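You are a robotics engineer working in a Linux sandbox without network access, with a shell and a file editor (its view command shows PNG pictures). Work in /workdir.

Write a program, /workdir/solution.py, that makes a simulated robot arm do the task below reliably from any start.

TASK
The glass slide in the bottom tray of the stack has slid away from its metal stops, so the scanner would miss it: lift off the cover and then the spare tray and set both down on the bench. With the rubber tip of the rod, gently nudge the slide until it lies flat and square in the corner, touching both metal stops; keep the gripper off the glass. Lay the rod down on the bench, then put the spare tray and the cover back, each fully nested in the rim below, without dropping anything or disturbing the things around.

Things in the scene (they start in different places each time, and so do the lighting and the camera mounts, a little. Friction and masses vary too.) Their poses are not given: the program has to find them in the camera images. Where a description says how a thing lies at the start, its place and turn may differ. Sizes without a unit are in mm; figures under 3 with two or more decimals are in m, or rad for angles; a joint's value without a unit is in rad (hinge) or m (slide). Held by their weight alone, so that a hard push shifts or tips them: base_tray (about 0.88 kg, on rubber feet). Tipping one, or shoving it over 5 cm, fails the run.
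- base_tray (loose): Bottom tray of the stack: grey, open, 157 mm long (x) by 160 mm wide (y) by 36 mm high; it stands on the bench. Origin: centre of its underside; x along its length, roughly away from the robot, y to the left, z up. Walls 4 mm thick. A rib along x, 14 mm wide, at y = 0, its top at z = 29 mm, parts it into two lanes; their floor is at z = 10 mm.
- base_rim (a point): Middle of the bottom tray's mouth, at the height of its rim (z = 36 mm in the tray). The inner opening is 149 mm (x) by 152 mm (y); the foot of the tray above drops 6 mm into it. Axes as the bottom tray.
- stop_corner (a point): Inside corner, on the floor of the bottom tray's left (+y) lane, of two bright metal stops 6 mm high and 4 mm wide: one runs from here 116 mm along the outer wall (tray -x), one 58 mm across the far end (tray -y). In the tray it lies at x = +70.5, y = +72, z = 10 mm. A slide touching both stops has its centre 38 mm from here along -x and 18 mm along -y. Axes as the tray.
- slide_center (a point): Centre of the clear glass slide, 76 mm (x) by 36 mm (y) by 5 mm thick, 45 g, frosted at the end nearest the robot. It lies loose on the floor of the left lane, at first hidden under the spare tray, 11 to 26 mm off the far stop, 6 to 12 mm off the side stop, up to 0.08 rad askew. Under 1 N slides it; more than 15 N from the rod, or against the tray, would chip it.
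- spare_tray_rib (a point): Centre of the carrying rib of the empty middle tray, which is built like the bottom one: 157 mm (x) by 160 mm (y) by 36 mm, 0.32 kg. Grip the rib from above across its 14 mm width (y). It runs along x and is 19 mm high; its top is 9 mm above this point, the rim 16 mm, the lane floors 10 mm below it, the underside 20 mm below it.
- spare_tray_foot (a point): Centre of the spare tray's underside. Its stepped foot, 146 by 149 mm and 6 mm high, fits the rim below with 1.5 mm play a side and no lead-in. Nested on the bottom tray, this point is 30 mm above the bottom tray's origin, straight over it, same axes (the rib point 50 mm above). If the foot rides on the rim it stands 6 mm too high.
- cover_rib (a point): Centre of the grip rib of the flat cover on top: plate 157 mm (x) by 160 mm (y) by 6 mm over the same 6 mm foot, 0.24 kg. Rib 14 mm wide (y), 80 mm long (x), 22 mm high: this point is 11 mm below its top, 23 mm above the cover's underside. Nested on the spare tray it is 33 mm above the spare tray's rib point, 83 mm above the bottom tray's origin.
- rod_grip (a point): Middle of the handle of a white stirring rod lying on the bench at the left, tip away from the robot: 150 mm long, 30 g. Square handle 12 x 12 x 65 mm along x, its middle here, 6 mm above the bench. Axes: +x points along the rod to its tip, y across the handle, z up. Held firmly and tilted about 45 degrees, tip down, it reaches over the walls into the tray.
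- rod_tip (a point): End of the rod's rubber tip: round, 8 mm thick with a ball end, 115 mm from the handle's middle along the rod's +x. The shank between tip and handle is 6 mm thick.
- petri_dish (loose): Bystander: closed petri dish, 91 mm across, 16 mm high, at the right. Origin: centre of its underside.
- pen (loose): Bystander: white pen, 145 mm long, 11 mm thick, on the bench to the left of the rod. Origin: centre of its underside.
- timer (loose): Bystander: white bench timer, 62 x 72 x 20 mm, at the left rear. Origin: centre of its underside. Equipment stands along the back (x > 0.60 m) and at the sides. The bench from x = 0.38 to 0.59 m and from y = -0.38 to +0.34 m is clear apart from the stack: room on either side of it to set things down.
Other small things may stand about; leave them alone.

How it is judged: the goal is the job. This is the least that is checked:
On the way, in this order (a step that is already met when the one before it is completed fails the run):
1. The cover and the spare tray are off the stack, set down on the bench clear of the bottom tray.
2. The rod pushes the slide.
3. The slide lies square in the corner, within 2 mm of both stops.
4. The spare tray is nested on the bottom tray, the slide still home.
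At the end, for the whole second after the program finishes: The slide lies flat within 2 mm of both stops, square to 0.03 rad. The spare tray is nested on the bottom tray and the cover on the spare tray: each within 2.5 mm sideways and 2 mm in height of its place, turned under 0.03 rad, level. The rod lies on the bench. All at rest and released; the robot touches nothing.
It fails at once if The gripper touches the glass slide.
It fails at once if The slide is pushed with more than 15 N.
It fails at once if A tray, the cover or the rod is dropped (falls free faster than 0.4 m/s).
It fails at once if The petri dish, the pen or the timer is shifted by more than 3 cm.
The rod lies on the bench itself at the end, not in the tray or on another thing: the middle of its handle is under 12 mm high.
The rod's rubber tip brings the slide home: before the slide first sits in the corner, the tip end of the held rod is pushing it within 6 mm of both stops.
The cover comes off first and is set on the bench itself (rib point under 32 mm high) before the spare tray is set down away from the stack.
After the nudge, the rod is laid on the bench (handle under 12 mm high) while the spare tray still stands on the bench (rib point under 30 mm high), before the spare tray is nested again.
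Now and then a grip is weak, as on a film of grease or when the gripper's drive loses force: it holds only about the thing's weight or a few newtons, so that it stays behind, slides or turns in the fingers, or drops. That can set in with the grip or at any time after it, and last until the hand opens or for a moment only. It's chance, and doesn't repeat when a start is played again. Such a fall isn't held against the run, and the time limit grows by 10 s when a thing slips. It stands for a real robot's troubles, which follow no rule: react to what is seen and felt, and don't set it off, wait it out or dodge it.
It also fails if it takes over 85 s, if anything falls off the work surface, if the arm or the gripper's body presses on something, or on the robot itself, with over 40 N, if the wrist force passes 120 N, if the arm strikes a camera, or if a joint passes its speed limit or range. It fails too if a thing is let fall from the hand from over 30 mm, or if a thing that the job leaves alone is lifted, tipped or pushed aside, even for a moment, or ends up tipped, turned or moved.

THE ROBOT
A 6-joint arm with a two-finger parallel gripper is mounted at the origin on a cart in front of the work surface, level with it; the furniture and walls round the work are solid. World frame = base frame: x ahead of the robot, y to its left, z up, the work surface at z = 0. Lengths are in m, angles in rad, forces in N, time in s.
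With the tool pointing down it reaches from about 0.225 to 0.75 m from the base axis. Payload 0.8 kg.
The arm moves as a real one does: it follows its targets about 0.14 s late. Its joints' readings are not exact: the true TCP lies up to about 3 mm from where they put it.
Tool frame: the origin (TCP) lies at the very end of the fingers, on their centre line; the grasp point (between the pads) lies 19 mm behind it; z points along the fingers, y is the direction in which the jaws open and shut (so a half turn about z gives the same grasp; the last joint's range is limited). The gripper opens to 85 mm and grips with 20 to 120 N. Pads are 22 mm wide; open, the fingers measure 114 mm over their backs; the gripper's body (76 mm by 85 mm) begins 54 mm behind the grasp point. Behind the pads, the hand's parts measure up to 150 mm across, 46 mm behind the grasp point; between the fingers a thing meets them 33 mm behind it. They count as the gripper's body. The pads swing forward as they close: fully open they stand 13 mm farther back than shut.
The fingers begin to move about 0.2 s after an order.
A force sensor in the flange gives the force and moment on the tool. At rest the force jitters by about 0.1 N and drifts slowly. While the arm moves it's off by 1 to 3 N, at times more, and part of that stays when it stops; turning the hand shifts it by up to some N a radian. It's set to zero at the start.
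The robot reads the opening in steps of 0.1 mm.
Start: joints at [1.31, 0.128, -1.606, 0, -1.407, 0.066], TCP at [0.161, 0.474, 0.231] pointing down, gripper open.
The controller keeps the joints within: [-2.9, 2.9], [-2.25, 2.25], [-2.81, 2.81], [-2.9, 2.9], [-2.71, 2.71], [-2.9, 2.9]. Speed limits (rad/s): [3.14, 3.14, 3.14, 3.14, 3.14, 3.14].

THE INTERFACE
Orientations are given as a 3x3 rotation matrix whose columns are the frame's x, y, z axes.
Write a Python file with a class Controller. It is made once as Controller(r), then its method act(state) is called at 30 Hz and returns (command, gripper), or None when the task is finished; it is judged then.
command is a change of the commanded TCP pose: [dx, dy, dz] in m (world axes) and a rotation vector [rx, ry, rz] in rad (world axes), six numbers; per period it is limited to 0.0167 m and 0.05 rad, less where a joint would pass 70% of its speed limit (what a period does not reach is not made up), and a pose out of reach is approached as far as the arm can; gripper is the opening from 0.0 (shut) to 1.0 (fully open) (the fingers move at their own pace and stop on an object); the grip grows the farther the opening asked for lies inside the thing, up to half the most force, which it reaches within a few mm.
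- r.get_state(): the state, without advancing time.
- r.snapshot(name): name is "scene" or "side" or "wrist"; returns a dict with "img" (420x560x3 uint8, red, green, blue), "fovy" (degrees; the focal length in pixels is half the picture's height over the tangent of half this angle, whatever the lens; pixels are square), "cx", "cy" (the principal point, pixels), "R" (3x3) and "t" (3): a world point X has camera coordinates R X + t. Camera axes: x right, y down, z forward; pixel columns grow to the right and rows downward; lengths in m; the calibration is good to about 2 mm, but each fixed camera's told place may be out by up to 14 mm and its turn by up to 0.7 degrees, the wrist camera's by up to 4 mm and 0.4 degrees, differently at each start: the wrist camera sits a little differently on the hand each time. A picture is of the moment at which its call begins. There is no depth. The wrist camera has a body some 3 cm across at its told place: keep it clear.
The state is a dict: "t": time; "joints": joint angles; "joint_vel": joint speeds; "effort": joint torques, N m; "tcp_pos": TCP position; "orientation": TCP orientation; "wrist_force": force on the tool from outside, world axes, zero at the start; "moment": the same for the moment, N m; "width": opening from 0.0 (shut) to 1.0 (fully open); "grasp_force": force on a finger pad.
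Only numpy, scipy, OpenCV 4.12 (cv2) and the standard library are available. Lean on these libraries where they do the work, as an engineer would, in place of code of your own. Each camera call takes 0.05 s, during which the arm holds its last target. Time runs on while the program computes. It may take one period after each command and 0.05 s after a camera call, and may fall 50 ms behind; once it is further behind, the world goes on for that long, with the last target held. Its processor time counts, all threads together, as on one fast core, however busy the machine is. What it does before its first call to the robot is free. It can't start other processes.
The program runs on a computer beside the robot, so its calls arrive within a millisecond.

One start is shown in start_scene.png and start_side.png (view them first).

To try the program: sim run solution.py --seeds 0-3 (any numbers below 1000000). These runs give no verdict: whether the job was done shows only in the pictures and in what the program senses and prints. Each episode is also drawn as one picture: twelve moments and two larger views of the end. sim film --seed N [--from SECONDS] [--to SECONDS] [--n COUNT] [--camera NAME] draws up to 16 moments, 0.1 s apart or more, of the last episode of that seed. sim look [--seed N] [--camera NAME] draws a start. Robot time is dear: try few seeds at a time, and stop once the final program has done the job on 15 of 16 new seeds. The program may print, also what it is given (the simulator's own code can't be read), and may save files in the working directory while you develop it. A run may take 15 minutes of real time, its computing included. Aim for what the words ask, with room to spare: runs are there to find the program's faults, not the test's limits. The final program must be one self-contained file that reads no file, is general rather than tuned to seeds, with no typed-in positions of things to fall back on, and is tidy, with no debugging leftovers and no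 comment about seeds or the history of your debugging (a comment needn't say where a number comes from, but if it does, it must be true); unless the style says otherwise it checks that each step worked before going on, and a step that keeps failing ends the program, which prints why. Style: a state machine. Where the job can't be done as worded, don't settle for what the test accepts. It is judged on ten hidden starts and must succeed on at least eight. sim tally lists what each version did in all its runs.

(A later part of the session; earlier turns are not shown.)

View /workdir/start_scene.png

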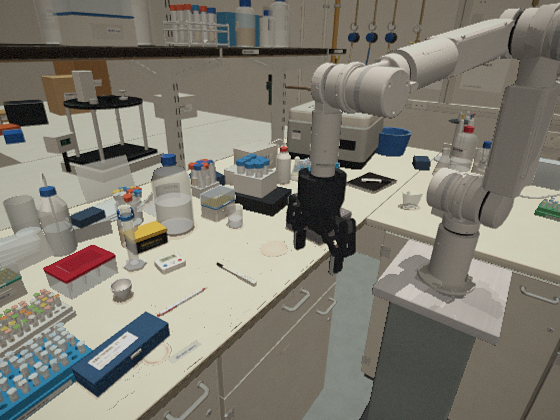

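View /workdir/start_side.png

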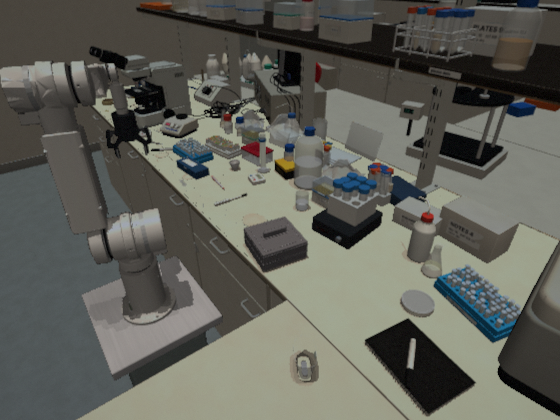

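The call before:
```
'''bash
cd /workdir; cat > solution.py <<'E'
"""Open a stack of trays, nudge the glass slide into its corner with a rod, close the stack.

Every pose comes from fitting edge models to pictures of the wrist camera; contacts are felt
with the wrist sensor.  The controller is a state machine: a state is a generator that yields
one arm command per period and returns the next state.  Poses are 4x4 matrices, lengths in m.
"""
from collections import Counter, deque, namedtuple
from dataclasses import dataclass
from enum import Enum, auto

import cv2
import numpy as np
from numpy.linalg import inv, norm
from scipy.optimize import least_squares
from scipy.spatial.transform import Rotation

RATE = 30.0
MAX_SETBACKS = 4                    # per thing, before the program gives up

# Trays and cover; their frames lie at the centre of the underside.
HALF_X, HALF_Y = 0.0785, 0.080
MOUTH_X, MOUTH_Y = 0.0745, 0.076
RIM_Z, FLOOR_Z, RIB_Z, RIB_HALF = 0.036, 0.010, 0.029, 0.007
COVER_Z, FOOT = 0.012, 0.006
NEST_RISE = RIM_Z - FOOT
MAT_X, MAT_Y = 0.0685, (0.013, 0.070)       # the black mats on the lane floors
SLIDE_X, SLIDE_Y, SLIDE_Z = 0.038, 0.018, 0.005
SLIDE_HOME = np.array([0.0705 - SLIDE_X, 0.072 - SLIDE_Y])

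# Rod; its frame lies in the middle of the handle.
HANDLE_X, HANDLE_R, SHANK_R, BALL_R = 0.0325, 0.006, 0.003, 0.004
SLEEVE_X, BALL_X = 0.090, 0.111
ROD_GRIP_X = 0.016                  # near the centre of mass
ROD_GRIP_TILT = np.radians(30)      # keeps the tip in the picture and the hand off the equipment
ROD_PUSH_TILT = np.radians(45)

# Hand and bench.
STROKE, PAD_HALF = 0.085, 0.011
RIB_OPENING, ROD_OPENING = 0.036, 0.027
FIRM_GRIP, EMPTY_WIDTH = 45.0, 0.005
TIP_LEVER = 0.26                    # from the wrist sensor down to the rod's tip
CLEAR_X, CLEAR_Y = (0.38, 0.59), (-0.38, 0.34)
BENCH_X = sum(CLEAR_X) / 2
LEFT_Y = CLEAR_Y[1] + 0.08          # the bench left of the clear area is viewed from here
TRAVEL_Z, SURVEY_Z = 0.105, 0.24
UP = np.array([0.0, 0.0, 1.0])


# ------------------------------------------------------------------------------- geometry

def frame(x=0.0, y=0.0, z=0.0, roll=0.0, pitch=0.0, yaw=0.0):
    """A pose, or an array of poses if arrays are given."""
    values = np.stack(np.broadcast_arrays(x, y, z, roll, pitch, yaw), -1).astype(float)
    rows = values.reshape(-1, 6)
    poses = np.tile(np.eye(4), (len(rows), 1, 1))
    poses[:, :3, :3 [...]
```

View /workdir/pics/m.png

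```text
p1_0 rod finger -0.0024596733474602506
  rod 8906 [435.64 373.4    6.     0.     0.    -0.33] 0.11986956999999998 (np.float64(0.8026315789473685), array([-2.03, -0.47, -1.92, -0.2 , -0.01,  0.89, -0.19,  0.93]))
p1_0 rod0 finger -0.00247958600103813
  rod 13847 [437.36 372.56   6.     0.     0.     0.88] 0.09066078700000002 (np.float64(0.7105263157894737), array([-0.36, -2.31, -0.37, -1.02,  0.91, -0.02, -1.22,  0.15]))
p1_0 stack finger -0.0024866401779078144
  stack 25137 [478.1   18.39  61.87   0.     0.     9.31] 0.21438768499999994 0.9936708860759493
p1_1 rod finger 0.0014221590833109008
  rod 15799 [504.91 389.56   6.     0.     0.     0.46] 0.12580155999999998 (np.float64(0.8289473684210527), array([-0.19, -1.32, -0.96, -1.16, -0.02, -0.09, -0.99,  0.17]))
p1_1 rod0 finger 0.0014154181103707383
  rod 25071 [522.08 390.9    6.     0.     0.     1.68] 0.17888853000000005 (np.float64(0.6875), array([-0.54, -0.6 , -0.07,  0.83,   nan,   nan,   nan,   nan]))
p1_1 stack finger 0.001436562255492168
  stack 25137 [469.99 -43.81  62.88   0.     0.    -9.91] 0.16569831899999987 1.0
p1_2 rod finger 0.0008080722587176345
  rod 17385 [475.95 431.69   6.     0.     0.    22.81] 0.08617012400000013 (np.float64(0.5671641791044776), array([-1.88, -0.48, -1.34, -0.64, -0.13,  0.36,   nan,   nan]))
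p1_2 rod0 finger 0.0007918897676787467
  rod 16348 [463.02 429.67   6.     0.     0.    22.72] 0.10754386399999993 (np.float64(0.7763157894736842), array([-1.26, -0.2 , -1.35, -0.61, -0.05,  0.05, -1.19,  0.12]))
p1_2 stack finger 0.0008264213995343382
  stack 25137 [494.58  -8.21  60.66   0.     0.    -1.46] 0.14553866100000024 0.9746835443037974
p2_0 rod finger 0.0007991319112945378
  rod 16897 [464.11 427.53   6.     0.     0.    23.17] 0.09417933199999995 (np.float64(0.6973684210526315), array([-0.22, -1.75, -0.51, -1.15,  0.04, -0.04, -0.59,  0.12]))
p2_0 stack finger 0.0008183672385353908
  stack 25137 [494.54  -8.04  60.46   0.     0.    -1.46] 0.13341721100000026 0.9810126582278481
  rod 6405 None 0.09478837600000034 False
cover_grip [495.    -8.88  60.07   0.34  -0.22  -1.45] 0.039 (np.float64(0.99), array([  nan, -0.03, -0.02, -0.01])) [  0.51  -1.27 -16.89   0.31  -0.12   0.03]
cover_lift [494.31  -8.39  79.48  -0.8   -0.2   -1.59] 0.033 (np.float64(0.98), array([  nan, -0.02, -0.01, -0.  ])) [  0.1   -0.64 -16.97  -0.81  -0.14  -0.1 ]
cover_down [485.05 195.22  -0.1    1.71  -0.25  -0.09] 0.033 (np.float64(1.0), array([  nan, -0.01,  0.  , -0.  ])) [ -0.19  -1.98 -16.8    1.72  -0.16  -0.1 ]
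cover_set [484.58 193.96   3.95   9.32   1.38   0.25] 0.028 (np.float64(0.91), array([  nan, -0.04, -0.06,  0.11])) [  -0.58   -3.09 -186.51    9.33    1.46    0.25]
spare [494.62  -7.97  32.49  -0.03   0.19  -1.63] 0.036 (np.float64(0.97), array([  nan,  0.07, -0.04,  0.03,  0.04, -0.98, -0.04,  0.01, -0.01,  0.08])) [  10.14   -0.11 -158.23   -0.03    0.27   -0.16]
spare_grip [494.69  -8.42  30.8   -1.11   0.37  -1.49] 0.042 (np.float64(0.84), array([  nan,  0.04, -0.83,  0.24,   nan, -2.  ,  0.28, -0.34,   nan, -0.15])) [  0.25  -1.   -14.18  -1.17   0.46  -0.01]
spare_lift [494.63  -9.3   48.15  -2.71   0.05  -1.72] 0.039 (np.float64(0.87), array([  nan,  0.04,  0.18, -0.09,   nan, -2.42, -0.17, -0.09,   nan, -1.19])) [  0.54  -1.52 -16.27  -2.72   0.1   -0.23]
spare_down [ 485.57 -213.67    0.53   -0.39   -0.12   -0.18] 0.041 (np.float64(0.91), array([  nan,  0.02, -0.17,  0.  ,   nan, -2.31,  1.07, -0.22,   nan, -0.14])) [  0.36  -0.94 -16.39  -0.39  -0.05  -0.19]
spare_set [ 485.04 -214.35    2.54   -0.09    0.19   -0.24] 0.032 (np.float64(0.97), array([  nan,  0.05, -0.01,  0.09,  0.1 , -0.99, -0.11, -0.05, -0.1 ,  0.11])) [  -0.04   -1.82 -187.83   -0.1     0.26   -0.25]
base [494.89  -7.7    2.53   0.03   0.1   -1.49] 0.034 (np.float64(0.95), array([  nan,  0.02, -0.02,  0.05,  0.04, -0.93, -0.04,  0.  , -0.04,  0.08])) [  10.32    0.39 -168.21    0.03    0.18   -0.  ]
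    slide [ 8.29 42.45 10.    0.    0.   -0.44] [24.35 11.84]
slide [494.97  -7.77  -0.08  -1.62   0.09  -1.59] 0.046 (np.float64(0.86), array([  nan,  0.06, -0.14,  1.59,  0.8 , -1.23,  0.03, -0.26,   nan,  0.07])) [  10.47  -39.52 -101.2    -1.6     0.18   -0.11]
    slide [ 6.5  42.63 10.   -0.    0.   -0.34] [26.11 11.6 ]
slide2 [494.54  -6.93   0.87  -0.61  -0.2   -1.68] 0.052 (np.float64(1.0), array([  nan,  0.03, -0.35,  0.22,   nan, -0.12,  0.13, -0.29,   nan,  0.35])) [  -1.58  -39.19 -104.55   -0.69   17.07   -0.18]
    slide [ 8.21 42.41 10.   -0.    0.   -0.23] [24.36 11.74]
after2 [495.26  -7.66   3.61  -0.29   0.2   -1.5 ] 0.051 (np.float64(0.97), array([-0.19,   nan, -0.86,  0.31,  0.35,   nan,  0.02, -0.13,  0.62,  0.23])) [  81.73  -38.17 -125.5    -0.27  -14.96   -0.06]
    slide [32.07 42.17 10.    0.    0.   -0.02] [ 0.43 11.84]
```

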